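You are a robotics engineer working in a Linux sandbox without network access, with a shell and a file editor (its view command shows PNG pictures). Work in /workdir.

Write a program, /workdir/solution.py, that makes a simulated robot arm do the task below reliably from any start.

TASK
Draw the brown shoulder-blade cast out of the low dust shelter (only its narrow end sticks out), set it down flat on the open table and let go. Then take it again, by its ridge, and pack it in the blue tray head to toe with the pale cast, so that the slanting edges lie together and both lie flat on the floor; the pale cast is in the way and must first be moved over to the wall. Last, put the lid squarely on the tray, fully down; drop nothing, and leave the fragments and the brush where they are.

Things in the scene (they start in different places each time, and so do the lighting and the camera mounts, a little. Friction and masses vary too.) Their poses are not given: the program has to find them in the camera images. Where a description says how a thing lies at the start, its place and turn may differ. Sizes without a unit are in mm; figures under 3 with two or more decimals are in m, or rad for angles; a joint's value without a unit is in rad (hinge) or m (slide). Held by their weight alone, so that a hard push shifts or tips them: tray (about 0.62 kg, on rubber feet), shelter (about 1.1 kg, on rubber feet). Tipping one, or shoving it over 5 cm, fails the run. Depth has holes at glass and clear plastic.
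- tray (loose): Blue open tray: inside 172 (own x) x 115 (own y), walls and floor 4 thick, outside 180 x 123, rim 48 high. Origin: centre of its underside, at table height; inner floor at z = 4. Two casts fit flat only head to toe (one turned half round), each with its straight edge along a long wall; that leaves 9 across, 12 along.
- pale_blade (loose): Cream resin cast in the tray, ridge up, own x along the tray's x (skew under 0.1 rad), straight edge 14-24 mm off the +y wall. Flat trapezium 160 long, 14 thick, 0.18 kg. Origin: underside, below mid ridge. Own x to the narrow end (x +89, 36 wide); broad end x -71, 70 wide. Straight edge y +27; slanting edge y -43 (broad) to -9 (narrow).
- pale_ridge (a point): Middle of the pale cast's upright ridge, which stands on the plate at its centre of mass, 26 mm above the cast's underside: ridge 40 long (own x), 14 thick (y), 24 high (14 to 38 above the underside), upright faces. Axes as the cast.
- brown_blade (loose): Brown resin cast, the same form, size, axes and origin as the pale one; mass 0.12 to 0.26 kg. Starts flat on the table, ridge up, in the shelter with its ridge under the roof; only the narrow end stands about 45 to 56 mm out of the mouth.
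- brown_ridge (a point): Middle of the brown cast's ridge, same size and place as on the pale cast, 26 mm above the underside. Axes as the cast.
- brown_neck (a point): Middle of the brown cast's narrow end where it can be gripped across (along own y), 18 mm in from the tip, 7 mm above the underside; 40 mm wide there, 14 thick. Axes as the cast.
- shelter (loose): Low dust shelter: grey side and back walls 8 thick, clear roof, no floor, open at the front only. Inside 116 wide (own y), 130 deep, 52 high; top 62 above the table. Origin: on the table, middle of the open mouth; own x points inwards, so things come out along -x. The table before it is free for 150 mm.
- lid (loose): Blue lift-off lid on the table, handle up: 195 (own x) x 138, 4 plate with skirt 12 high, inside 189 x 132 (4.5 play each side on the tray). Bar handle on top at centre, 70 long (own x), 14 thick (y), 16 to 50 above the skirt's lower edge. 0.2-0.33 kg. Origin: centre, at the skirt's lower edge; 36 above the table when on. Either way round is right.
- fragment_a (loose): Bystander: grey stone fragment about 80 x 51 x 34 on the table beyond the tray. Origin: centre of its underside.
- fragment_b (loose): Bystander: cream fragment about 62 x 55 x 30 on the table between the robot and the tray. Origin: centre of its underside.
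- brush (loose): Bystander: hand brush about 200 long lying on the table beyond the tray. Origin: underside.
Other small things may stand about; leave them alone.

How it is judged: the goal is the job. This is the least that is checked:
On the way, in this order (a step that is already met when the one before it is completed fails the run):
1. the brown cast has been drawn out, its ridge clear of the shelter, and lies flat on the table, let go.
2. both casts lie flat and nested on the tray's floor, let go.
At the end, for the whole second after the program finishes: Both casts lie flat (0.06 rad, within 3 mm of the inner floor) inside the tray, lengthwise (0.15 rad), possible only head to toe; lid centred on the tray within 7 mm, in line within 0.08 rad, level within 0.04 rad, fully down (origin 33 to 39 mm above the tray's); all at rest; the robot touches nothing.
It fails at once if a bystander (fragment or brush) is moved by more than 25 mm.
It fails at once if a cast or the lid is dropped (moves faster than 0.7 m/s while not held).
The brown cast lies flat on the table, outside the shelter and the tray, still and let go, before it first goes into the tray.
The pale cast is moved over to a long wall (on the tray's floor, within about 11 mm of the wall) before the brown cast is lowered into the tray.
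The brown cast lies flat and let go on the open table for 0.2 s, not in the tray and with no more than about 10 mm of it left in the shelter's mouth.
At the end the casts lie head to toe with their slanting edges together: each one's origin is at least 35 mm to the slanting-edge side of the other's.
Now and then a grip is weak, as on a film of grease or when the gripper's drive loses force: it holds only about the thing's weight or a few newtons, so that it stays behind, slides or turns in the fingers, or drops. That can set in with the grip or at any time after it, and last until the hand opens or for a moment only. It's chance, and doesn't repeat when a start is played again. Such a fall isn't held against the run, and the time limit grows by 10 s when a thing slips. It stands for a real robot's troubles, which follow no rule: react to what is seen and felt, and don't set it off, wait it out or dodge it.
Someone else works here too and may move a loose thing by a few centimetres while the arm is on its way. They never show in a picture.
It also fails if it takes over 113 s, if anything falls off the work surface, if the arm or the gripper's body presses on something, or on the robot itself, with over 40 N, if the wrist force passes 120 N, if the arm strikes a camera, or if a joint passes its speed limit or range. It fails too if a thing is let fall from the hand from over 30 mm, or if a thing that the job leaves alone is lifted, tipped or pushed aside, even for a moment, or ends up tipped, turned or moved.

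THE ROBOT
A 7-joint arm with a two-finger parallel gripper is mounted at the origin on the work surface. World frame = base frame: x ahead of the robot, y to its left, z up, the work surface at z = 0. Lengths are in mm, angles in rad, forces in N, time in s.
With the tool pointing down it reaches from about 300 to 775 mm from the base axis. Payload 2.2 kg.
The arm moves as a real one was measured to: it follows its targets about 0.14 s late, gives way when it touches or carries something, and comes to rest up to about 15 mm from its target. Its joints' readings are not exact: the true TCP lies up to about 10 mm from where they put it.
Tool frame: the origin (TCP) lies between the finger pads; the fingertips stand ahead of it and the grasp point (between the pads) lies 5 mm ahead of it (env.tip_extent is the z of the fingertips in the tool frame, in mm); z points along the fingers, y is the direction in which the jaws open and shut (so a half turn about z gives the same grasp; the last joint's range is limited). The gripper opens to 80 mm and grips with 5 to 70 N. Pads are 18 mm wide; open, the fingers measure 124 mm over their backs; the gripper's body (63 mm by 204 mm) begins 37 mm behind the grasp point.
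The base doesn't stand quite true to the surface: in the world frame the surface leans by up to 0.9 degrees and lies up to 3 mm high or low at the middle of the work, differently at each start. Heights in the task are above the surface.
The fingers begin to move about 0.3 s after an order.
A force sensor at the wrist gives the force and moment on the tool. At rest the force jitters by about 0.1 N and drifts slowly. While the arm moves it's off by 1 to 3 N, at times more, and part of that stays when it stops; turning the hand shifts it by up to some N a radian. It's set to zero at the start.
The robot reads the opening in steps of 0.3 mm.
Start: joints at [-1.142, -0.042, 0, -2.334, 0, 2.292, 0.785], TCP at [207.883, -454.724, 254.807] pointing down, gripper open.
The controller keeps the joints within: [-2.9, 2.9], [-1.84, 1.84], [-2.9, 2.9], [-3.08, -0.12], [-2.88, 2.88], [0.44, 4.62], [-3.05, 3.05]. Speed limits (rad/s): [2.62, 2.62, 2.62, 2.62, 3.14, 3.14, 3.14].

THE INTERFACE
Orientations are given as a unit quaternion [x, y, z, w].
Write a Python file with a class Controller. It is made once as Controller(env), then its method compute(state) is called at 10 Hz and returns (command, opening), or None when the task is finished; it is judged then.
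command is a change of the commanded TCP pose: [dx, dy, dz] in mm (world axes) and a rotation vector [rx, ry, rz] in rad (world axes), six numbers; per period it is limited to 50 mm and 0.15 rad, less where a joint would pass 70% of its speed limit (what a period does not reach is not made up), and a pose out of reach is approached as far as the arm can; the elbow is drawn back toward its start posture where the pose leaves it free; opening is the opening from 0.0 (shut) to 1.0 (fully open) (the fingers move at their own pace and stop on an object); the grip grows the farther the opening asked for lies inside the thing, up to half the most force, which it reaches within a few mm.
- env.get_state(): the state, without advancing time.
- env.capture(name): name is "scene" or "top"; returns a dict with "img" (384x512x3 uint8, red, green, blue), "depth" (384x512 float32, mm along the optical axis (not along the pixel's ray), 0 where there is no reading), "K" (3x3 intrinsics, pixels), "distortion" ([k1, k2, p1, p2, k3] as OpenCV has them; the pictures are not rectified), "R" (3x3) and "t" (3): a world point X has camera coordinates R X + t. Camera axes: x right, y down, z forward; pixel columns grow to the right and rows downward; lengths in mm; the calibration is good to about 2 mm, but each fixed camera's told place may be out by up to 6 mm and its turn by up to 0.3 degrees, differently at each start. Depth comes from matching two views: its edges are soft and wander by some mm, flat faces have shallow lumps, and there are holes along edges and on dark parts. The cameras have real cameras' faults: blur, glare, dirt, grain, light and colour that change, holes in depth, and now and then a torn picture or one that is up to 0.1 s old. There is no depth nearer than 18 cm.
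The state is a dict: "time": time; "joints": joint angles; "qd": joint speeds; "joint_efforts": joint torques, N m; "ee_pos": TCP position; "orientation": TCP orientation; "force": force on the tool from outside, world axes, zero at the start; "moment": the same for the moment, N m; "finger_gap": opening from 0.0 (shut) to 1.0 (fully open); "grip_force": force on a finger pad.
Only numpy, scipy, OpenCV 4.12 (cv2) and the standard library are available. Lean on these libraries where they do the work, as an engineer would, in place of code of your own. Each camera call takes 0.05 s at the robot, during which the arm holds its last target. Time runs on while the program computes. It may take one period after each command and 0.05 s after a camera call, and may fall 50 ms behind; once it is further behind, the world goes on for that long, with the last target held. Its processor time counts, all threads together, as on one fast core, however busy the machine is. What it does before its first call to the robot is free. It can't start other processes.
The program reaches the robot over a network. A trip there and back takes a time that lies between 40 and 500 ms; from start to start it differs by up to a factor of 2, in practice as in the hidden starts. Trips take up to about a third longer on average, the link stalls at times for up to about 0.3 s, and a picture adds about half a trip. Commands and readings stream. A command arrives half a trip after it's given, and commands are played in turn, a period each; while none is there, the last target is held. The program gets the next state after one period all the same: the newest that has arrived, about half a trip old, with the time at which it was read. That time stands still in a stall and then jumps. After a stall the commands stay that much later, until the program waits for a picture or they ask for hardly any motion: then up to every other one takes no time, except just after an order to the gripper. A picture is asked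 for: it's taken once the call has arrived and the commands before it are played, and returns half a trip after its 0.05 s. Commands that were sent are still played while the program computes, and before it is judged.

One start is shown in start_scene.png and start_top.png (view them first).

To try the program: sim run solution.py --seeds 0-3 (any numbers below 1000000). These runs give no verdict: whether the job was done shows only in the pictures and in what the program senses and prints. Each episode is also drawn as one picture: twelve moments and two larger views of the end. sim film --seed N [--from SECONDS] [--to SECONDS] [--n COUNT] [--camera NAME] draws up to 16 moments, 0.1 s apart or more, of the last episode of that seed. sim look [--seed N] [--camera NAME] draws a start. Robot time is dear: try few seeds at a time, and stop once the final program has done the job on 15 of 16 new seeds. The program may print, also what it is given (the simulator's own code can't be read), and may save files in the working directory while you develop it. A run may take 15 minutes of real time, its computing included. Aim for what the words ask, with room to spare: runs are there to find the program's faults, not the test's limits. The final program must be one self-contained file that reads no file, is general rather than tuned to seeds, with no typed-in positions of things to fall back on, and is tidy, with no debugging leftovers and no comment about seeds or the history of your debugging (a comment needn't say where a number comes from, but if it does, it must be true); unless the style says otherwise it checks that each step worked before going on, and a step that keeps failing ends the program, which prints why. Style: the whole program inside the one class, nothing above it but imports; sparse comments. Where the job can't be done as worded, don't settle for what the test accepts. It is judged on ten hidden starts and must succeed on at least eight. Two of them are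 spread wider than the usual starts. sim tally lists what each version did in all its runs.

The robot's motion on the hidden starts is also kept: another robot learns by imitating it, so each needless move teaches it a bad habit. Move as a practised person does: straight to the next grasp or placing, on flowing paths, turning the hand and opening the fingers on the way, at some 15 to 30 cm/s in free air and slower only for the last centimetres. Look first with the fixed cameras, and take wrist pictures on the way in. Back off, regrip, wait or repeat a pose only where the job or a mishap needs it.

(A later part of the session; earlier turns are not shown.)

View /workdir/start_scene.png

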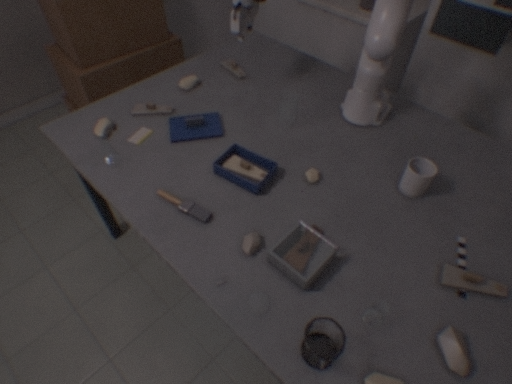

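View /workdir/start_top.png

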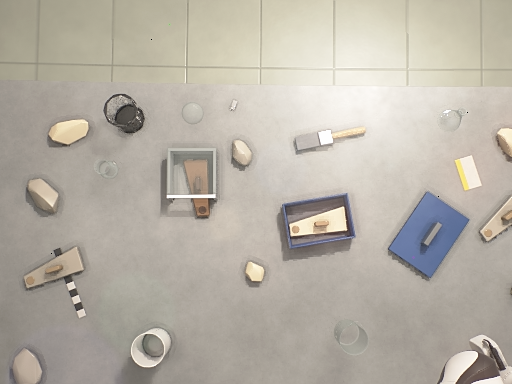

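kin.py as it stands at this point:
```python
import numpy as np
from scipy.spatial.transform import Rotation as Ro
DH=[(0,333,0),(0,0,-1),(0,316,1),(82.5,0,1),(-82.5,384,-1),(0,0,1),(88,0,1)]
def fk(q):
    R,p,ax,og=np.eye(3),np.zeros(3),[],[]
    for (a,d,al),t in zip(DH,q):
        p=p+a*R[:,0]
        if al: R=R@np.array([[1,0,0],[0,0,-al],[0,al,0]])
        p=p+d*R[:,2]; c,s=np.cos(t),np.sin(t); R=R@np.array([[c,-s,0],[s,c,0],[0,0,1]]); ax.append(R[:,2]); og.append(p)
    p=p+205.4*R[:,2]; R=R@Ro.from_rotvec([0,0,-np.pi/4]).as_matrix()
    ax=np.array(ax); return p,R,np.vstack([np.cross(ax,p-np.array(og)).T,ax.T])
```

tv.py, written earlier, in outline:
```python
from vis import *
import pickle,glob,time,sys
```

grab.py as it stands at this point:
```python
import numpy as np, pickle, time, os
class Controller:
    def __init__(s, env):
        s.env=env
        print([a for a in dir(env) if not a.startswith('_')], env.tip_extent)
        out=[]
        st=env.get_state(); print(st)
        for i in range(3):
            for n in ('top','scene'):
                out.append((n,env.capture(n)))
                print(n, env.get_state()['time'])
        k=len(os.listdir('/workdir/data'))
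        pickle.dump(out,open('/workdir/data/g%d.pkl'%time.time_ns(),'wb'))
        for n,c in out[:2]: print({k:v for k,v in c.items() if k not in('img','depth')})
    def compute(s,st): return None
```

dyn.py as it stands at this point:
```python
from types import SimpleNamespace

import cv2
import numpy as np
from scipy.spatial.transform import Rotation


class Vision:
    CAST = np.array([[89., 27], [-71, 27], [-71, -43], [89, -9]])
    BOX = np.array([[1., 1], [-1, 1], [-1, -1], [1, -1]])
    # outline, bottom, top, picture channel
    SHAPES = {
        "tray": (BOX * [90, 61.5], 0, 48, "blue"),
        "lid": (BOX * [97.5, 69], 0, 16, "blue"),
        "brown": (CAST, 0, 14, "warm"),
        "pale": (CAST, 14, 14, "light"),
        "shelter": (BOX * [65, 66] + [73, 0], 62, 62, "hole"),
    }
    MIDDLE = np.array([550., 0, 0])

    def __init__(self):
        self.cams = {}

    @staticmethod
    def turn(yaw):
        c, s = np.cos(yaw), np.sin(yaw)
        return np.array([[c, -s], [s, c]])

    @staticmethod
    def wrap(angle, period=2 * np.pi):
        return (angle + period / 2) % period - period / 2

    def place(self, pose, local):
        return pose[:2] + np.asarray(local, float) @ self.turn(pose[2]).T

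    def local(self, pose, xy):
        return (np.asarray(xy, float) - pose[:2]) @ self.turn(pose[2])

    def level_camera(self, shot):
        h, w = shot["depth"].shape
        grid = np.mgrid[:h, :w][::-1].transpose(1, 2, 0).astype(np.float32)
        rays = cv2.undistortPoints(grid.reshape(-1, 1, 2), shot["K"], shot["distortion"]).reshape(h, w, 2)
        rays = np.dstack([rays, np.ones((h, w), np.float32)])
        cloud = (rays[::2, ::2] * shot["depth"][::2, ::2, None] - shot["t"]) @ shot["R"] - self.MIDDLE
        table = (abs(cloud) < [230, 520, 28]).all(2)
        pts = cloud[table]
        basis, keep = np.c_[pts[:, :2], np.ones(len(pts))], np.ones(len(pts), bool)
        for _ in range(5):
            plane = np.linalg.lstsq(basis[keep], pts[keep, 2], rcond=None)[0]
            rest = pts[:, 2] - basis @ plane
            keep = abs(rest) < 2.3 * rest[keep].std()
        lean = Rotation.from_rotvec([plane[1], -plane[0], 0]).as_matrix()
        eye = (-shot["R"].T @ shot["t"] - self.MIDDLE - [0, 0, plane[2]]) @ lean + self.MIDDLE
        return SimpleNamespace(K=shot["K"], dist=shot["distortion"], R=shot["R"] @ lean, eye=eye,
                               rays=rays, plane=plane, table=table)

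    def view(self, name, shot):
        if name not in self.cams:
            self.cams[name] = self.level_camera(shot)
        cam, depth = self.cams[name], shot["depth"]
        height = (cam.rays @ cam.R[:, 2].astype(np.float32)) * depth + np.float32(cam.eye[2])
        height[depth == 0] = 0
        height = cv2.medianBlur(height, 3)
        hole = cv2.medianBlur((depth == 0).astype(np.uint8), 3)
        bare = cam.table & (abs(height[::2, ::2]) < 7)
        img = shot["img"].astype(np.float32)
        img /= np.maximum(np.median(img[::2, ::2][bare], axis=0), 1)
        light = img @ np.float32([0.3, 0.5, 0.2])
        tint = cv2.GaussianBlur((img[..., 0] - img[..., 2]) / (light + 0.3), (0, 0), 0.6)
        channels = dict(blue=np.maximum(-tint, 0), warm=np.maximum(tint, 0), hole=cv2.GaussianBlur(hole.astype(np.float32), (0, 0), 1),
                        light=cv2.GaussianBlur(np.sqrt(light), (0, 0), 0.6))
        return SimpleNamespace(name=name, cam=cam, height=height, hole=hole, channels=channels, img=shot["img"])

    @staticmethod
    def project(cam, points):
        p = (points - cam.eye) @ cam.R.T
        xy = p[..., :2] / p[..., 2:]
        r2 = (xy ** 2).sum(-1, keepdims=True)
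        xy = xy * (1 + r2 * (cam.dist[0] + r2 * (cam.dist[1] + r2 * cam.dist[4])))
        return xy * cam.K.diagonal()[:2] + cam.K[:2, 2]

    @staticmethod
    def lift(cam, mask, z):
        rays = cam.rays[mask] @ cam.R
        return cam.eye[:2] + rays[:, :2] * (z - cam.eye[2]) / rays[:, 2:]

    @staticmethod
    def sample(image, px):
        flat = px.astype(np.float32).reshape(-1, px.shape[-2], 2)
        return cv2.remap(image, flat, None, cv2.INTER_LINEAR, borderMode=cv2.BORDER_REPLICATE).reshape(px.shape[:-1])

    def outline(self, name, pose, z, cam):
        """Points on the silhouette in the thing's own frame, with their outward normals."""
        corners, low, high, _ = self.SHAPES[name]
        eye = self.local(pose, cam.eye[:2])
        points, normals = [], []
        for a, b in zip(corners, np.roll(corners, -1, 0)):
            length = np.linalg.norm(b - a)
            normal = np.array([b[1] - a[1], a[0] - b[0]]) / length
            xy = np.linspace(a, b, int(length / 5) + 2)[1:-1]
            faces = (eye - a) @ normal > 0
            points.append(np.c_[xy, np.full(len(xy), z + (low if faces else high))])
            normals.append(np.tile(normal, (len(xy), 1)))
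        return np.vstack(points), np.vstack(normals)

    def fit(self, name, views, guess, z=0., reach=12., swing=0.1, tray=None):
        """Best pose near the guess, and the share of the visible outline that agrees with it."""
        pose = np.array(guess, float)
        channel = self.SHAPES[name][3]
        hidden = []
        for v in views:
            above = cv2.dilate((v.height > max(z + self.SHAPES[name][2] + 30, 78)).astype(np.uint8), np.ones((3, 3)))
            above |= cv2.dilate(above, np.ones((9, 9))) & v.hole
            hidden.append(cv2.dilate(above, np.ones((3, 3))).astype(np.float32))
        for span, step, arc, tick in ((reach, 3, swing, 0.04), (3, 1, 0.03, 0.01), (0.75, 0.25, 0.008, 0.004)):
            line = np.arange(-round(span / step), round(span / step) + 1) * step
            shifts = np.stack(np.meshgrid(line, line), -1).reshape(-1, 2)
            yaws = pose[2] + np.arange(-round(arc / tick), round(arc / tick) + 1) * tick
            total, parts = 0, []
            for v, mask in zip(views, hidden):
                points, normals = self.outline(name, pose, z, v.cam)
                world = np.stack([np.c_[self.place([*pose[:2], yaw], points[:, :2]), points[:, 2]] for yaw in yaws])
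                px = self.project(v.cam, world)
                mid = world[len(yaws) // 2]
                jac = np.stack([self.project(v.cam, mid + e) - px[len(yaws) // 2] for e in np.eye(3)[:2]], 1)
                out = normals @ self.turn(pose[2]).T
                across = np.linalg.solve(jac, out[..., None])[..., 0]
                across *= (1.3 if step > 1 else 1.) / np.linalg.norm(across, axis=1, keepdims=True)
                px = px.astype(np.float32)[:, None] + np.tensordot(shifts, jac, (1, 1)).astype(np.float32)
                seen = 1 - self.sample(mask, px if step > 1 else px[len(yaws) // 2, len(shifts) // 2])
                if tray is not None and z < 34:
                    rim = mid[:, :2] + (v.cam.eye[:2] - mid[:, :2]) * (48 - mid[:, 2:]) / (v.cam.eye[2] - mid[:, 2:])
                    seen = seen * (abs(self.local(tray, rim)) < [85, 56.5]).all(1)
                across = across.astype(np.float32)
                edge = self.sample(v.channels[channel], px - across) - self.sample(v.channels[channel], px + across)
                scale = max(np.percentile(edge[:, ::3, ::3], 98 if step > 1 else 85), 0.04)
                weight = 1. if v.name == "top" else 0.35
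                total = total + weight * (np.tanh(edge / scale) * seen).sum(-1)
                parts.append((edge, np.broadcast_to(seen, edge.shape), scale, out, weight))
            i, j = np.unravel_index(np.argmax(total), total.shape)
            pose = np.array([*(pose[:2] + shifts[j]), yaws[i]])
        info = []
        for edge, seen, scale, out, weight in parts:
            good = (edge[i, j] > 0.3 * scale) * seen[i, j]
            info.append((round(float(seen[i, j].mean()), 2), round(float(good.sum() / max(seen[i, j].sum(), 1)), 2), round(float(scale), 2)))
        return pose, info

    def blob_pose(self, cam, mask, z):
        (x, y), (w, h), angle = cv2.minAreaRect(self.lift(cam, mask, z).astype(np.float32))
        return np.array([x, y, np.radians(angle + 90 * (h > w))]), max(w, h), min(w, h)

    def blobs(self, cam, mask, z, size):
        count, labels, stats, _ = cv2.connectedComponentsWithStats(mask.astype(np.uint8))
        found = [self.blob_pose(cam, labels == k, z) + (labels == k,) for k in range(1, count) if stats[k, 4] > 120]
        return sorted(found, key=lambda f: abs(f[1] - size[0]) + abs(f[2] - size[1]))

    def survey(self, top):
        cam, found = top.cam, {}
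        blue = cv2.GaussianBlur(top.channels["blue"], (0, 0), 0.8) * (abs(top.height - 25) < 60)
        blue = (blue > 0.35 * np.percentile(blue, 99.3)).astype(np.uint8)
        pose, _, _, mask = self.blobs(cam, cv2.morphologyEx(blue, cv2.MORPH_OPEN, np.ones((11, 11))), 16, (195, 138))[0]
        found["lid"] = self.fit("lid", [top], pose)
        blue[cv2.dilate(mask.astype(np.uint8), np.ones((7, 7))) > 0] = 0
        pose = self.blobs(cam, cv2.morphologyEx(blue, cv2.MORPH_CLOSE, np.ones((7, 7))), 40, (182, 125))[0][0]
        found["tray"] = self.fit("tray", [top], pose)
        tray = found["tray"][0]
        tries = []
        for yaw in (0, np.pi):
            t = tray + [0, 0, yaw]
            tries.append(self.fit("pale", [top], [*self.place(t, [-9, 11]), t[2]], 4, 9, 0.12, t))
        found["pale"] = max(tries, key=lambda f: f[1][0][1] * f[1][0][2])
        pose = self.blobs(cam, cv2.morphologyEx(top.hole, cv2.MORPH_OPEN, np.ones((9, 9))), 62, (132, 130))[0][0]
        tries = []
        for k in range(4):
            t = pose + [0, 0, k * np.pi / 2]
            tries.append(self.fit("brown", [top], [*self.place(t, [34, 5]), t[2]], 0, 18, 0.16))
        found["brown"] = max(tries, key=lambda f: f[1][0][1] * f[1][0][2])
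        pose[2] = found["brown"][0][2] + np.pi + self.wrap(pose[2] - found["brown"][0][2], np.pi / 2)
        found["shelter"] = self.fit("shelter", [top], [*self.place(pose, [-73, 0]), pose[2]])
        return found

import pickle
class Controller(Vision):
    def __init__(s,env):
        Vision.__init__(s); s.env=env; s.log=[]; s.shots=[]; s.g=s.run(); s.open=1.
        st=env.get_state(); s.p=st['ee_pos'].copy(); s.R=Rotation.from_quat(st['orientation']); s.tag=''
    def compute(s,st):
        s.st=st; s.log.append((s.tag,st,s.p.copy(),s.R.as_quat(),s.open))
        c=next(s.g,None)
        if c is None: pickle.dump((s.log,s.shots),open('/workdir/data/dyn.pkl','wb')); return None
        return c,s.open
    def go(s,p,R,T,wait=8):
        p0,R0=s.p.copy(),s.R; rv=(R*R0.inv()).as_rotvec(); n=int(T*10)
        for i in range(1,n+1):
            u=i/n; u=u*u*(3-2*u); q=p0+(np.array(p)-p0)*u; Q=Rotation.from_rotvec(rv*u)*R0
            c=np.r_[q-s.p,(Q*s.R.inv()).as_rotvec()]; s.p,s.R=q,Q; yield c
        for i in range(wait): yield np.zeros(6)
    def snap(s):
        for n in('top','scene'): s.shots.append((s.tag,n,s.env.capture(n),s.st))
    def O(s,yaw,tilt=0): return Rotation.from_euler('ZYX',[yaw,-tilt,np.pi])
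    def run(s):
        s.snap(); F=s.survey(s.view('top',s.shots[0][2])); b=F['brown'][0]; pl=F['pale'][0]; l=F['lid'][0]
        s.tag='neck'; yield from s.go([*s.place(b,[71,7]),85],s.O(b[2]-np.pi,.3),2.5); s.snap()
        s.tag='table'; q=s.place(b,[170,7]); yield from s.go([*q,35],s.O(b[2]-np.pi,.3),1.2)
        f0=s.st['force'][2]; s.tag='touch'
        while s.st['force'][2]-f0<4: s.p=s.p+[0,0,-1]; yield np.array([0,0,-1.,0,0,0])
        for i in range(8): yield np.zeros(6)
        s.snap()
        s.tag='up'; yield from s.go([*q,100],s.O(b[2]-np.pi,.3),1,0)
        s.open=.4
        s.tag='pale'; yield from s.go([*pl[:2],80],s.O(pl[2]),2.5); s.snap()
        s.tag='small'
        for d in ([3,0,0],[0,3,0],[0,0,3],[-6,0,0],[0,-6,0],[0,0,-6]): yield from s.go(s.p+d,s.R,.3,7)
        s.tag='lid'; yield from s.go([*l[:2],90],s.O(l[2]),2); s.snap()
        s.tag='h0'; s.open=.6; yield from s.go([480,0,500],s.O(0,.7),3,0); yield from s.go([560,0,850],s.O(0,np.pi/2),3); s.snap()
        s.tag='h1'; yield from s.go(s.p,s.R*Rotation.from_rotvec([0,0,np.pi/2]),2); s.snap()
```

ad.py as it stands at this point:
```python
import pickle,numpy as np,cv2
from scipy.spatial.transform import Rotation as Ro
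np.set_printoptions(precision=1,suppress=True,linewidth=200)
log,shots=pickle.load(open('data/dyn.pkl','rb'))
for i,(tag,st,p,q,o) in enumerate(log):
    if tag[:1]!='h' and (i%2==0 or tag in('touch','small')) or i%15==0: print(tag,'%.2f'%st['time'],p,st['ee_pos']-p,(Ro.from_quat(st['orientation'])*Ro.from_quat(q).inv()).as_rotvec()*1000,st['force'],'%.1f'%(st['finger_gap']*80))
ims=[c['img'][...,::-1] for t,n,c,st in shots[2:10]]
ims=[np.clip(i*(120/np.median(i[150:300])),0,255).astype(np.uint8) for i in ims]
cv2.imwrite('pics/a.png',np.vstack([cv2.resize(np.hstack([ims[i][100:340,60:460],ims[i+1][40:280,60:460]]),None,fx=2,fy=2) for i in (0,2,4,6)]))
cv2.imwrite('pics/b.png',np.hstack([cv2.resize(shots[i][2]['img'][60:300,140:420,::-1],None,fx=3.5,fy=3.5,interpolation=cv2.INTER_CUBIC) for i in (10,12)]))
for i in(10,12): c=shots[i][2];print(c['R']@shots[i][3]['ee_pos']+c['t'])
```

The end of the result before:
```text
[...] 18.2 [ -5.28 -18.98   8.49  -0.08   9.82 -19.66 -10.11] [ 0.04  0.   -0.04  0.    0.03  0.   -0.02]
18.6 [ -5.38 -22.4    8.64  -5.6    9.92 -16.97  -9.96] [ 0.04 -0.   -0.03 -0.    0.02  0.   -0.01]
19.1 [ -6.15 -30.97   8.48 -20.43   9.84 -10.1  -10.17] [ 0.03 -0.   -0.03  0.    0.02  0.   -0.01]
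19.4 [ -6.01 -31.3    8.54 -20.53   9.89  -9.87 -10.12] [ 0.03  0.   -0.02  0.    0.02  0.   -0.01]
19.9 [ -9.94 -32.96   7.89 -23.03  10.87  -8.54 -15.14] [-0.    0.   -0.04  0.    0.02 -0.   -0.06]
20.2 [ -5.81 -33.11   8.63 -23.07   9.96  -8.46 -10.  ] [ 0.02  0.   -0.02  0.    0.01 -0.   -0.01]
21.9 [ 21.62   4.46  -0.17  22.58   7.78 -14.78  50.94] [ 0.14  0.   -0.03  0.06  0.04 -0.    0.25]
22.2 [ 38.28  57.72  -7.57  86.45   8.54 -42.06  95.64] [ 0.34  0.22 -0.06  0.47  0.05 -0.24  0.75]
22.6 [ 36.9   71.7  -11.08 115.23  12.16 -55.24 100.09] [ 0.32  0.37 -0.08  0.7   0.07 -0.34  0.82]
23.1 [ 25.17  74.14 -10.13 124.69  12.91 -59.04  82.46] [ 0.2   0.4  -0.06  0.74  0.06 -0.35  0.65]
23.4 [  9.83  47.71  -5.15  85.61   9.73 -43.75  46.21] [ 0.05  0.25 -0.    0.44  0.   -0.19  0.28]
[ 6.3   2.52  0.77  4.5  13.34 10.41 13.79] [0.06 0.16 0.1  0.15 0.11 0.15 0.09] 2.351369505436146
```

```bash
cd /workdir; python3 - <<'E'
s=open('dyn.py').read()
s=s[:s.index('    def run(s):')].replace("'/workdir/data/dyn.pkl'","'/workdir/data/fr%d.pkl'%__import__('time').time_ns()")+'''
    def run(s):
        for r,a in ((400,-.3),(540,0),(680,.3)):
            u=np.array([np.cos(a),np.sin(a),0]); v=np.array([-u[1],u[0],0]); z=np.array([0,0,1.]); c=r*u+z*150
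            s.tag='go'; yield from s.go(c+30*u,s.O(a),2.5,0)
            s.tag='c'
            for t in np.arange(1,61)*2*np.pi/45: yield from s.go(c+30*(u*np.cos(t)+z*np.sin(t)),s.R,.1,0)
            p=s.p.copy()
            for t in np.arange(1,61)*2*np.pi/40:
                yield from s.go(p+25*v*np.sin(t),s.O(a+.15*np.sin(t*2/3))*Rotation.from_rotvec([.08*np.sin(t*4/3),0,0]),.1,0)
'''
open('dyn2.py','w').write(s)
E
sim run dyn2.py --seeds 1-2; cat > id3.py <<'E'
from kin import *
import pickle,glob,cv2
from scipy.optimize import least_squares
np.set_printoptions(precision=2,suppress=True,linewidth=200)
im=np.full((2*450,1800,3),255,np.uint8)
for n,f in enumerate(sorted(glob.glob('data/fr*'))):
  log,_=pickle.load(open(f,'rb'))
  T=np.array([l[1]['time'] for l in log]); print(T[:6],T[-1],len(T),np.diff(T).max())
  for lag in (2,3,4):
    A=[];B=[]
    for i in range(4,len(log)):
        st=log[i][1]; l=log[i-lag]; p,R,J=fk(st['joints']); qd=st['qd']
        e=np.r_[l[2]-st['ee_pos'],(Ro.from_quat(l[3])*Ro.from_matrix(R).inv()).as_rotvec()]
        mv=abs(qd)>.012
        if log[i][0]!='c': continue
        d=np.linalg.pinv(J)@e
        if lag==2:
            r=np.hypot(*p[:2]); col=(255,0,0) if r<470 else (0,160,0) if r<610 else (0,0,255)
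            for k,j in enumerate((1,3,5)): cv2.circle(im,(int(300+600*k+qd[j]*1200),int(225+450*n-d[j]*2500)),2,col,-1)
        w=np.r_[1,1,1,300,300,300]; Jw=J*w[:,None]
        if (~mv).sum()>4: continue
        N=np.eye(6)-Jw[:,~mv]@np.linalg.pinv(Jw[:,~mv]) if (~mv).any() else np.eye(6)
        A.append(N@np.c_[Jw*np.sign(qd)*mv,Jw*qd,Jw*mv]); B.append(N@(e*w))
    A=np.vstack(A);B=np.hstack(B)
    r=least_squares(lambda x:np.r_[A@x-B,x[14:]*100],np.zeros(21),loss='soft_l1'); print(lag,r.x[:7]*1e3,r.x[7:14],r.x[14:]*1e3,r.fun.std())
  print([log[i][1]['joint_efforts'] for i in (100,250,400)])
  for k in range(3):
    cv2.line(im,(300+600*k,0),(300+600*k,900),(0,0,0))
    for y in range(-60,61,20): cv2.line(im,(0,int(225+450*n+y*2.5)),(1800,int(225+450*n+y*2.5)),(200*(y!=0),)*3)
cv2.imwrite('pics/a.png',im)
E
python3 id3.py
```

View /workdir/pics/a.png

```text
seed 1: ran (44.88 s)
  peaks (forces smoothed over 0.04 s; joint_speed as a share of its limit): {'wrist_N': 0.65, 'joint_speed': 0.18}
seed 2: ran (44.9 s)
  peaks (forces smoothed over 0.04 s; joint_speed as a share of its limit): {'wrist_N': 0.66, 'joint_speed': 0.18}
seed 1 drawn, picture: /workdir/pics/film_13_1.png
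seed 2 drawn, picture: /workdir/pics/film_13_2.png
2 run
[0.   0.   0.11 0.21 0.31 0.41] 43.4 436 0.10830000000000073
2 [ 3.23 10.24  4.84  5.6  25.17 11.31 24.28] [0.14 0.28 0.12 0.29 0.13 0.22 0.15] [  6.98 -12.76  -5.01  -5.12   0.32  -1.57   3.01] 1.2353184016143461
3 [ 4.16 11.34  5.52  6.5  24.18  9.38 20.99] [0.04 0.18 0.02 0.19 0.03 0.13 0.06] [  7.1  -12.21  -5.15  -4.84   0.77  -1.81   3.3 ] 1.1553616976607384
4 [ 4.6  11.33  5.93  7.05 20.98  7.61 17.99] [-0.06  0.08 -0.07  0.09 -0.06  0.04 -0.03] [  7.5  -11.81  -5.41  -4.37   0.65  -2.18   3.52] 1.2010072480082097
[array([  0.31, -22.02,  -0.38,  17.39,  -0.87,   2.43,  -0.1 ]), array([  0.56, -35.33,  -0.67,  18.43,  -0.62,   2.85,   0.34]), array([  0.51, -47.55,  -0.73,  20.67,  -0.51,   2.85,   0.37])]
[0.   0.03 0.13 0.23 0.33 0.43] 43.4333 436 0.10830000000000073
2 [ 3.87 11.32  5.12  4.93 26.32 11.05 24.12] [0.09 0.22 0.06 0.25 0.08 0.17 0.1 ] [  5.43 -12.17  -3.67  -5.6    0.12  -1.75   3.59] 1.1566943172812412
3 [ 5.1  10.72  6.17  6.37 24.17  9.12 21.08] [-0.01  0.13 -0.04  0.14 -0.02  0.08  0.01] [  5.18 -12.08  -3.45  -5.24  -0.01  -2.03   3.97] 1.1842989686129004
4 [ 5.22 10.58  6.21  6.77 19.35  7.75 17.63] [-0.11  0.02 -0.12  0.03 -0.11 -0.02 -0.09] [  5.68 -11.83  -3.83  -4.89  -0.23  -2.23   4.18] 1.2355121277618881
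[array([  0.07, -21.8 ,  -0.08,  17.43,  -0.8 ,   2.48,   0.18]), array([  1.03, -35.17,  -0.4 ,  18.67,  -0.67,   2.91,   0.5 ]), array([  0.73, -47.31,  -0.53,  20.9 ,  -0.37,   2.76,   0.55])]
```

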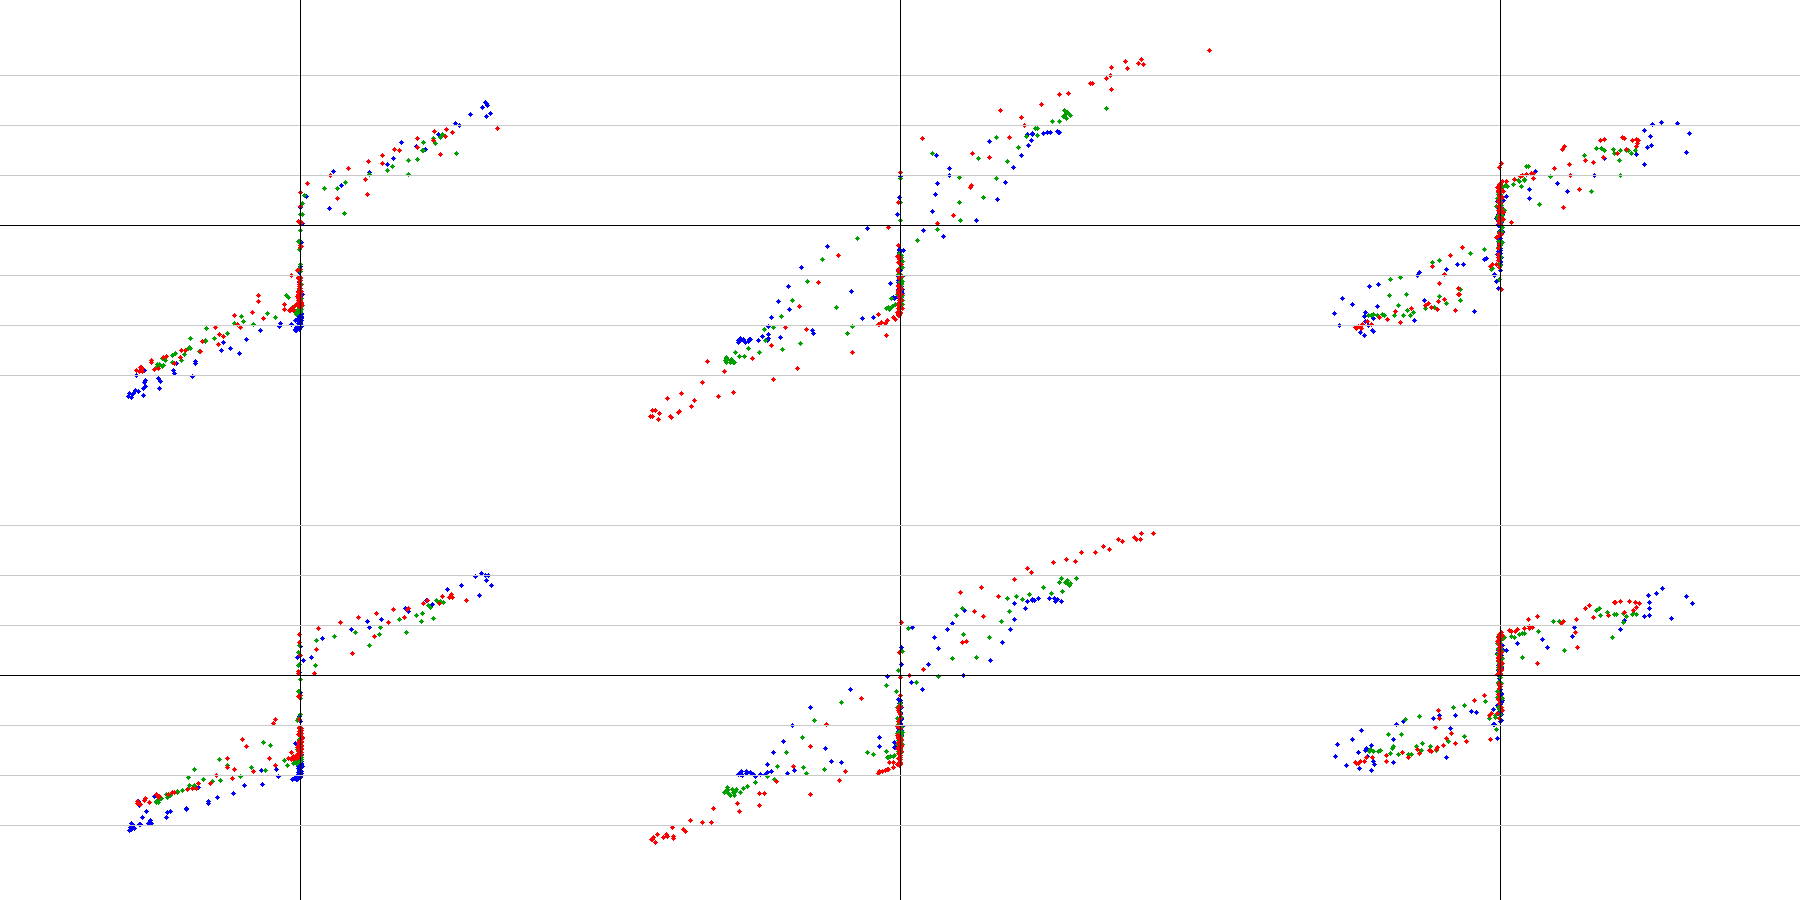

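```bash
cd /workdir; cat > id4.py <<'E'
from kin import *
import pickle,glob
from scipy.optimize import least_squares
np.set_printoptions(precision=2,suppress=True,linewidth=200)
D=[]
for n,f in enumerate(sorted(glob.glob('data/fr*'))+['data/dyn.pkl']):
  log,_=pickle.load(open(f,'rb')); T=np.array([l[1]['time'] for l in log])
  for i in range(5,len(log)):
    st=log[i][1]; qd=st['qd']; mv=abs(qd)>.008
    if n==2 and (T[i]-T[i-5]>.55 or 8.6<T[i]<11.1 or T[i]>25): continue
    if (~mv).sum()>4 or abs(qd).max()>.25: continue
    p,R,J=fk(st['joints']); J[:3]/=1e3
    E=[np.r_[(l[2]-st['ee_pos'])/1e3,(Ro.from_quat(l[3])*Ro.from_matrix(R).inv()).as_rotvec()] for l in (log[i-2],log[i-3])]
    D.append((n,J,E[0],E[1],qd,mv))
n,J,E0,E1,qd,mv=[np.array(x) for x in zip(*D)]; w=np.r_[1e3,1e3,1e3,200,200,200]
def res(x,kq=None,show=0):
    kx,kr=np.exp(x[:2]); Kq=np.exp(x[2:9]); f=x[9:16]; o=x[16:23]; lag=x[23:26]
    K=np.einsum('nij,i,nik->njk',J,np.r_[[kx]*3,[kr]*3],J)+np.diag(Kq); G=w[:,None]*(J@np.linalg.inv(K))
    tau=f*np.sign(qd)+o+x[26:33]*qd
    e=(E0+(E1-E0)*lag[n,None])*w-np.einsum('nij,nj->ni',G,tau*mv)
    Gs=G*~mv[:,None,:]; e=e-np.einsum('nij,nj->ni',Gs@np.linalg.pinv(Gs,1e-9),e)
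    return np.r_[e.ravel(),(x[2:9]-np.log([40,30,50,25,35,25,10]))*30,o*1,x[26:33]*.3]
x0=np.r_[np.log([750,15,40,30,50,25,35,25,10]),np.ones(7)*.5,np.zeros(7),1,1,1,np.zeros(7)]
r=least_squares(res,x0,loss='soft_l1'); x=r.x
print(len(n),np.exp(x[:9]),'\nf',x[9:16],'\no',x[16:23],'\nlag',x[23:26],'\nd',x[26:],r.fun[:-21].reshape(-1,6).std(0))
E
python3 id4.py
```

```text
596 [164.22   5.69  40.01  30.61  50.99  14.74  35.17  25.89   8.25] 
f [0.32 0.89 0.47 0.42 0.98 0.47 0.24] 
o [ 0.18 -0.67  0.03  0.15  0.01 -0.04  0.03] 
lag [1.08 0.57 0.64] 
d [1.84 3.31 2.67 2.93 0.88 0.79 0.42] [0.57 0.77 0.63 0.32 0.26 0.34]
```

```bash
cd /workdir; cat > cap.py <<'E'
from tv import *
from kin import *
np.set_printoptions(precision=2,suppress=True,linewidth=200)
log,shots=pickle.load(open('data/dyn.pkl','rb')); V=Vision(); ims=[]
for tag,n,c,st in shots[:10]:
    v=V.view(n,c)
    if n!='top' or not tag: continue
    R=Ro.from_quat(st['orientation']).as_matrix()
    X=(v.cam.rays*c['depth'][...,None])@v.cam.R+v.cam.eye; L=(X-st['ee_pos'])@R
    m=(np.hypot(L[...,0],L[...,1])<55)&(L[...,2]<-330)&(c['depth']>0); dark=m&(v.channels['light']<.8)
    print(tag,np.median(L[dark],0),L[dark].max(0)-L[dark].min(0),np.percentile(L[dark][:,2],[10,50,90]),dark.sum(),v.channels['light'][dark].mean())
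    u=V.project(v.cam,X[dark].mean(0)).astype(int); ims.append(np.vstack([c['img'][u[1]-30:u[1]+30,u[0]-30:u[0]+30,::-1],cv2.applyColorMap(np.clip((-L[...,2]-320)*3,0,255).astype(np.uint8),20)[u[1]-30:u[1]+30,u[0]-30:u[0]+30]]))
cv2.imwrite('pics/a.png',cv2.resize(np.hstack(ims),None,fx=5,fy=5,interpolation=0))
for f in sorted(glob.glob('data/g*'))[:6]:
  d=pickle.load(open(f,'rb')); out=[]
  for n,c in d[:2]:
    im=c['img'].astype(np.float32); hp=cv2.GaussianBlur(im,(0,0),1)-cv2.GaussianBlur(im,(0,0),3)
    for ch in (0,2):
        ss=np.arange(-.012,.0121,.0005)
        out.append(ss[np.argmax([(cv2.warpAffine(hp[...,ch],cv2.getRotationMatrix2D((255.5,191.5),0,1+s),(512,384),flags=cv2.INTER_CUBIC)*hp[...,1])[8:-8,8:-8].sum() for s in ss])]*1e3)
  print(np.array(out))
E
python3 cap.py
cat > grab.py <<'E'
import pickle, time
class Controller:
    def __init__(s, env):
        pickle.dump([(n,env.capture(n)) for n in ('top','scene')],open('/workdir/data/g%d.pkl'%time.time_ns(),'wb'))
    def compute(s,st): return None
E
for s in $(seq 10 29); do sim run grab.py --seeds $s >/dev/null; done
cat > tv2.py <<'E'
from tv import *
np.set_printoptions(precision=2,suppress=True,linewidth=200); ims=[]
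for k,f in enumerate(sorted(glob.glob('data/g*.pkl'))):
    d=pickle.load(open(f,'rb')); V=Vision(); v=V.view(*d[0]); F=V.survey(v)
    print(k,*[p for p,i in F.values()],[i[0][1] for p,i in F.values()])
    if k>9: ims.append(draw(V,v,[(n,p,4*(n=='pale')) for n,(p,i) in F.items()],(50,120,500,330),1))
cv2.imwrite('pics/b.png',np.vstack([np.hstack(ims[i:i+4]) for i in range(0,20,4)]))
E
python3 tv2.py
```

View /workdir/pics/a.png

View /workdir/pics/b.png

```text
0 [646.83 306.78   0.48] [486.94  60.16   1.27] [469.54  55.51   1.32] [ 610.77 -281.7     3.15] [ 572.23 -273.      6.37] [1.0, 1.0, 1.0, 0.88, 1.0]
1 [580.85 419.96   1.24] [643.2  162.21   1.84] [633.21 151.63   1.79] [ 581.96 -418.67    3.15] [ 547.24 -402.58    6.23] [1.0, 1.0, 1.0, 0.71, 1.0]
2 [ 643.15 -288.15    1.47] [493.39 110.29   1.44] [475.82 105.79   1.43] [526.19 350.2    2.97] [490.27 360.46   6.1 ] [1.0, 1.0, 0.99, 0.91, 0.94]
3 [540.63 255.07   2.41] [ 495.52 -113.32    1.32] [ 483.88 -117.56    1.39] [ 657.31 -246.73    2.94] [ 621.21 -229.21    6.11] [1.0, 1.0, 1.0, 0.76, 1.0]
4 [490.51 359.06   0.41] [636.24 -83.17   1.62] [622.21 -91.46   1.59] [ 586.36 -279.61    2.93] [ 548.24 -268.      6.15] [1.0, 1.0, 1.0, 0.89, 1.0]
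5 [524.97 246.61   1.28] [523.12  -8.06   1.31] [504.95 -12.72   1.37] [ 589.19 -289.42    3.04] [ 549.93 -270.84    6.15] [1.0, 1.0, 1.0, 0.94, 1.0]
6 [ 656.66 -273.74    1.78] [470.25  69.68   1.49] [454.09  62.8    1.44] [627.9  273.61   3.1 ] [594.37 278.66   6.21] [1.0, 1.0, 1.0, 0.91, 1.0]
7 [ 578.53 -263.54    0.29] [549.97 -11.01   1.74] [537.35 -24.45   1.72] [554.98 410.7    3.16] [517.35 417.8    6.24] [1.0, 1.0, 0.96, 0.65, 0.89]
8 [645.6  243.83   1.51] [605.57 -73.35   1.41] [592.29 -79.26   1.48] [ 577.99 -382.12    3.22] [ 537.92 -380.22    6.42] [1.0, 1.0, 0.94, 0.88, 1.0]
9 [ 534.14 -395.34    1.73] [503.34  85.22   1.73] [487.91  76.33   1.71] [632.7  373.21   3.29] [592.16 375.57   6.45] [1.0, 1.0, 0.56, 0.69, 1.0]
10 [634.53 206.19   2.77] [588.85  -8.39   1.36] [570.94 -12.6    1.31] [ 672.   -218.22    3.24] [ 631.18 -210.56    6.42] [1.0, 1.0, 0.95, 0.95, 1.0]
11 [ 513.92 -425.31    0.39] [ 503.17 -116.91    1.29] [ 491.37 -123.03    1.31] [494.95 261.39   3.05] [459.55 271.93   6.13] [1.0, 1.0, 1.0, 0.67, 0.97]
12 [603.01 323.97   1.02] [614.01  69.54   1.38] [601.73  61.07   1.37] [ 586.92 -246.09    3.01] [ 547.24 -226.22    6.12] [1.0, 1.0, 1.0, 0.89, 1.0]
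13 [617.77 268.49   2.03] [587.57 -85.46   1.43] [571.15 -91.8    1.43] [ 632.38 -355.36    2.9 ] [ 600.82 -343.48    6.08] [1.0, 1.0, 1.0, 0.74, 1.0]
14 [ 640.42 -265.18    1.33] [674.66 -23.27   1.79] [665.67 -34.47   1.75] [568.59 249.26   3.23] [529.81 246.32   6.37] [1.0, 1.0, 1.0, 0.89, 1.0]
15 [ 481.64 -221.86    1.34] [484.36  62.65   1.3 ] [476.61  56.15   1.29] [629.59 273.23   3.06] [595.96 281.08   6.22] [1.0, 1.0, 1.0, 0.84, 1.0]
16 [561.66 326.47   2.69] [630.85  -5.28   1.47] [613.04 -13.93   1.5 ] [ 498.3  -264.65    3.34] [ 463.73 -258.37    6.42] [1.0, 1.0, 1.0, 0.88, 1.0]
17 [ 569.84 -314.83    1.97] [472.67 -69.99   1.49] [456.21 -75.05   1.5 ] [625.58 216.2    3.15] [586.72 228.26   6.33] [1.0, 0.98, 1.0, 0.89, 1.0]
18 [ 485.61 -414.65    0.88] [619.16  71.18   1.31] [598.97  66.79   1.35] [589.93 377.14   3.12] [551.32 381.2    6.31] [1.0, 1.0, 1.0, 0.6, 1.0]
19 [ 497.88 -394.69    0.23] [467.15  78.78   1.31] [451.7   72.17   1.3 ] [631.61 223.95   3.09] [594.77 227.93   6.29] [0.79, 1.0, 1.0, 0.89, 1.0]
20 [ 643.23 -280.7     2.09] [515.43   8.96   1.58] [507.48  -1.85   1.63] [565.2  292.38   3.33] [532.67 295.8    6.48] [1.0, 1.0, 1.0, 0.84, 1.0]
21 [ 575.92 -270.1     1.77] [631.62 129.75   1.32] [615.26 124.21   1.28] [574.41 449.86   2.98] [541.57 456.14   6.12] [1.0, 1.0, 1.0, 0.49, 1.0]
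22 [ 622.91 -267.21    1.29] [592.17 -30.63   1.66] [584.04 -40.85   1.65] [670.51 229.31   3.26] [636.44 234.04   6.41] [1.0, 0.93, 0.99, 0.93, 0.88]
23 [517.03 327.3    0.46] [703.73  16.34   1.34] [686.94  -2.61   1.34] [ 639.19 -294.      2.94] [ 600.26 -281.35    6.16] [1.0, 0.57, 0.9, 0.91, 1.0]
24 [527.9  430.15   0.53] [458.62  50.72   1.59] [445.02  41.8    1.52] [ 572.1 -235.5    3. ] [ 539.28 -218.66    6.12] [0.83, 1.0, 1.0, 0.82, 1.0]
25 [595.22 364.67   2.45] [517.02  41.32   1.5 ] [508.91  33.37   1.51] [ 512.54 -241.54    3.24] [ 471.99 -233.28    6.39] [1.0, 1.0, 1.0, 0.94, 1.0]
26 [ 548.84 -390.1     3.07] [614.16 -85.18   1.69] [604.03 -94.9    1.7 ] [557.8  203.98   2.96] [519.43 219.06   6.14] [1.0, 1.0, 1.0, 0.94, 1.0]
27 [583.98 402.74   0.46] [709.47 -44.29   1.47] [698.12 -51.12   1.51] [ 577.26 -291.65    3.04] [ 543.95 -282.53    6.17] [1.0, 1.0, 1.0, 0.86, 1.0]
28 [594.4  324.05   1.76] [573.35  -5.87   1.29] [555.78 -11.7    1.25] [ 535.24 -252.69    3.26] [ 497.95 -251.7     6.47] [1.0, 1.0, 1.0, 0.89, 1.0]
29 [613.83 228.06   1.2 ] [623.31 -75.16   1.43] [608.93 -81.08   1.48] [ 499.13 -281.13    3.16] [ 462.67 -263.51    6.24] [1.0, 1.0, 1.0, 0.87, 1.0]
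numpy/_core/fromnumeric.py:3860: RuntimeWarning: Mean of empty slice.
  return _methods._mean(a, axis=axis, dtype=dtype,
numpy/_core/_methods.py:136: RuntimeWarning: invalid value encountered in divide
  ret = um.true_divide(
Traceback (most recent call last):
  File "/workdir/cap.py", line 11, in <module>
    print(tag,np.median(L[dark],0),L[dark].max(0)-L[dark].min(0),np.percentile(L[dark][:,2],[10,50,90]),dark.sum(),v.channels['light'][dark].mean())
                                   ~~~~~~~~~~~^^^
ValueError: zero-size array to reduction operation maximum which has no identity
```

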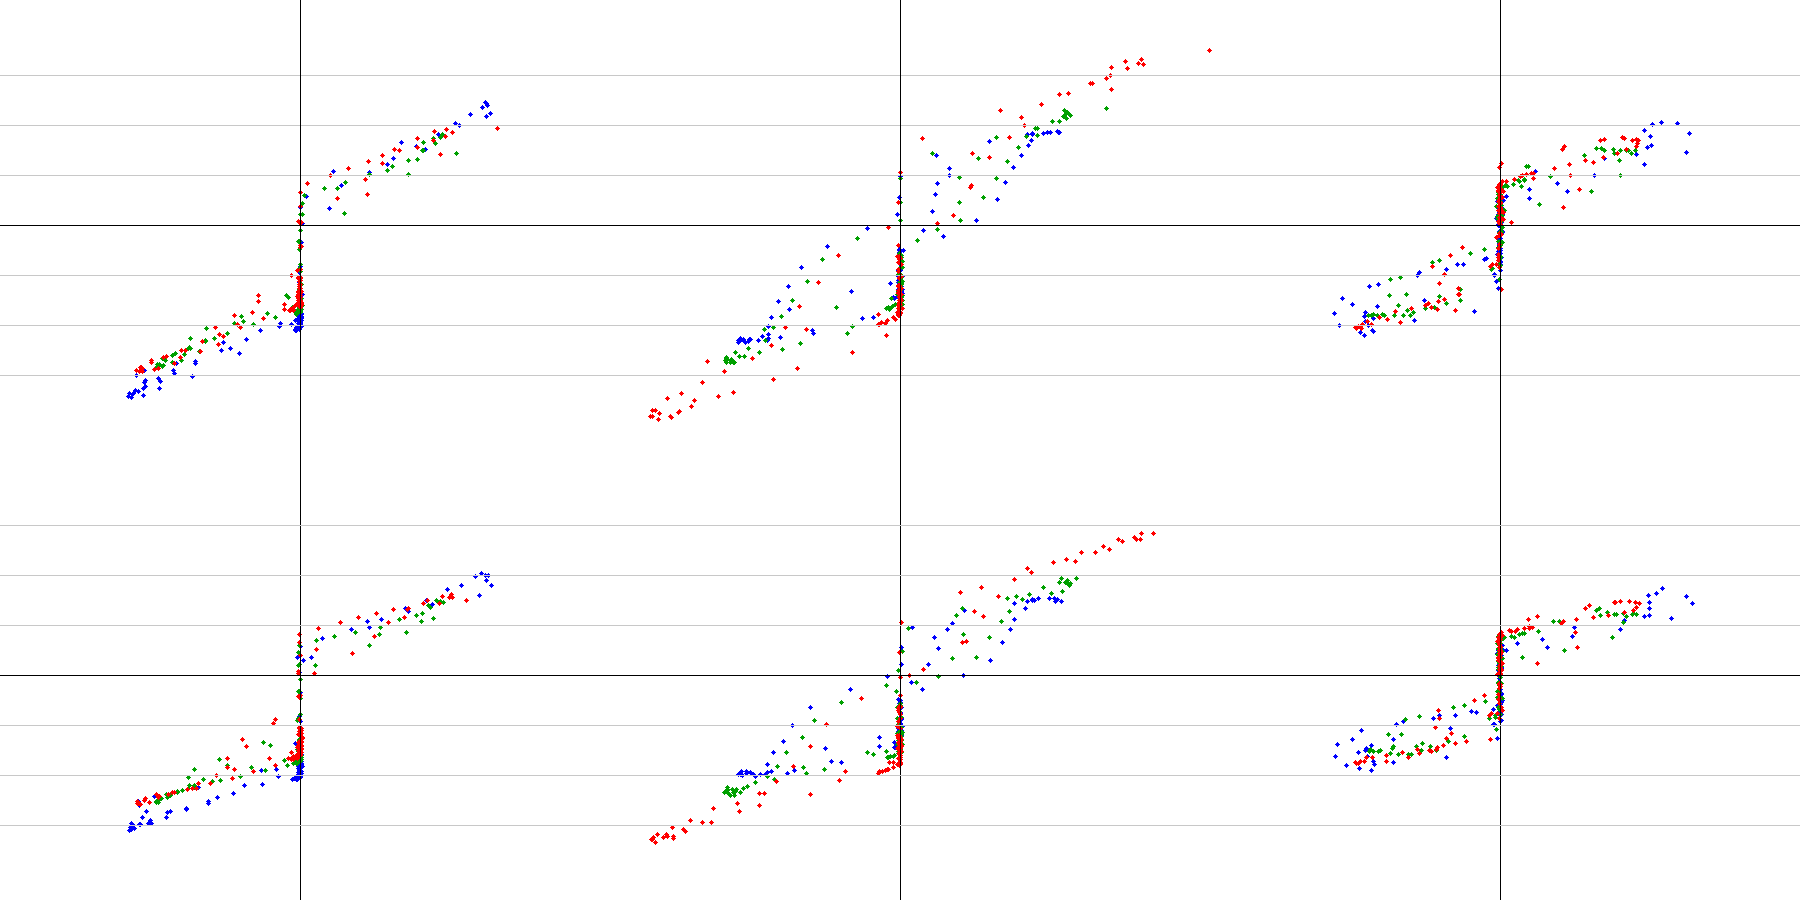

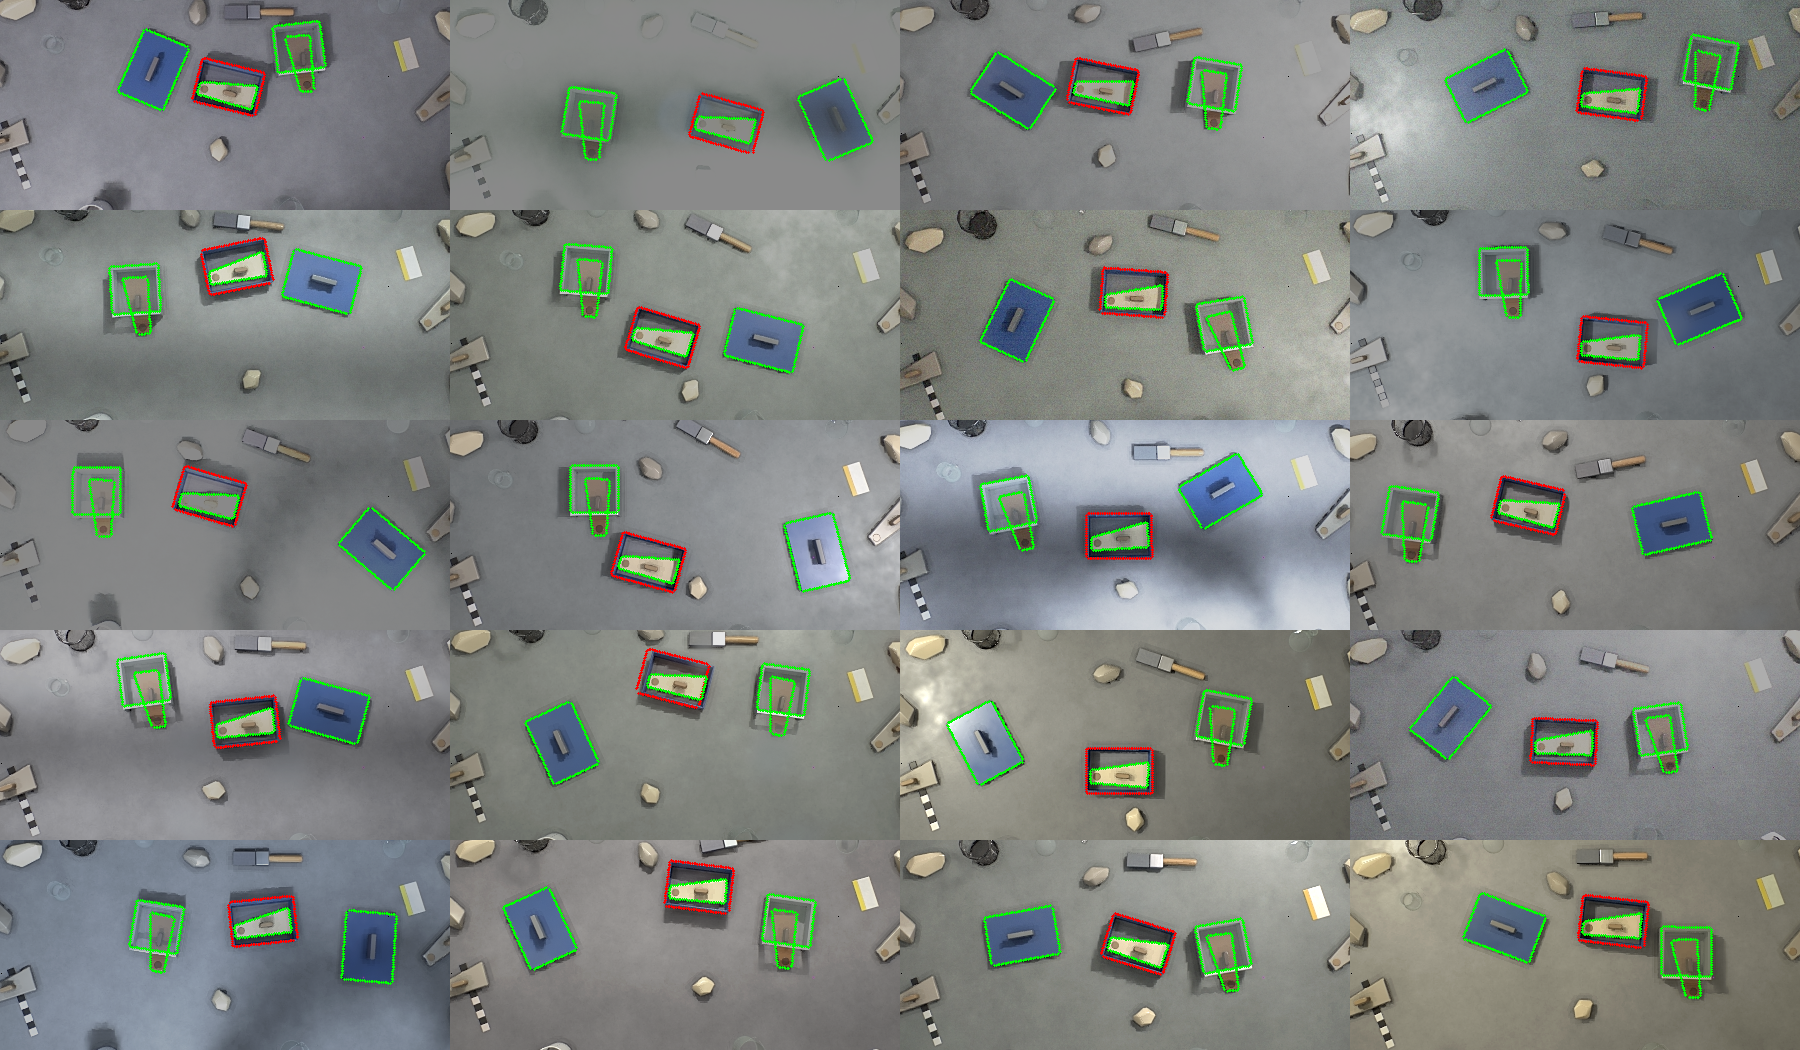

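```bash
cd /workdir; sed -i 's/L\[...,2\]<-330/L[...,2]<-265/; s/-L\[...,2\]-320/-L[...,2]-240/' cap.py; python3 cap.py && python3 - <<'E'
import pickle,glob,cv2,numpy as np
d=pickle.load(open(sorted(glob.glob('/workdir/data/g*'))[23],'rb'))[0][1]
a=cv2.imread('/workdir/pics/a.png'); z=cv2.applyColorMap(np.clip((1530-d['depth'])*3,0,255).astype(np.uint8),20)
b=cv2.resize(np.hstack([d['img'][110:230,220:420,::-1],z[110:230,220:420]]),None,fx=3,fy=3,interpolation=0)
cv2.imwrite('/workdir/pics/c.png',np.vstack([a,b]))
E
```

View /workdir/pics/c.png

```text
neck [   2.35   -3.17 -278.93] [70.58 65.3  21.14] [-283.31 -278.93 -271.06] 750 0.61533123
touch [   3.19   -4.99 -280.32] [72.83 66.42 26.74] [-284.79 -280.32 -272.38] 674 0.5221813
pale [   0.12    9.19 -276.52] [65.38 63.53 19.78] [-280.96 -276.52 -270.26] 639 0.72709143
lid [   8.11    8.54 -272.52] [59.75 60.69 15.83] [-276.75 -272.52 -267.81] 367 0.74643654
[-0.5  1.  -2.5  2.5]
[-0.5  1.  -2.   2. ]
[-0.5  1.  -2.   2. ]
[-0.5  1.  -2.5  2.5]
[-0.5  1.  -2.5  2.5]
[-0.5  1.  -1.5  2. ]
```

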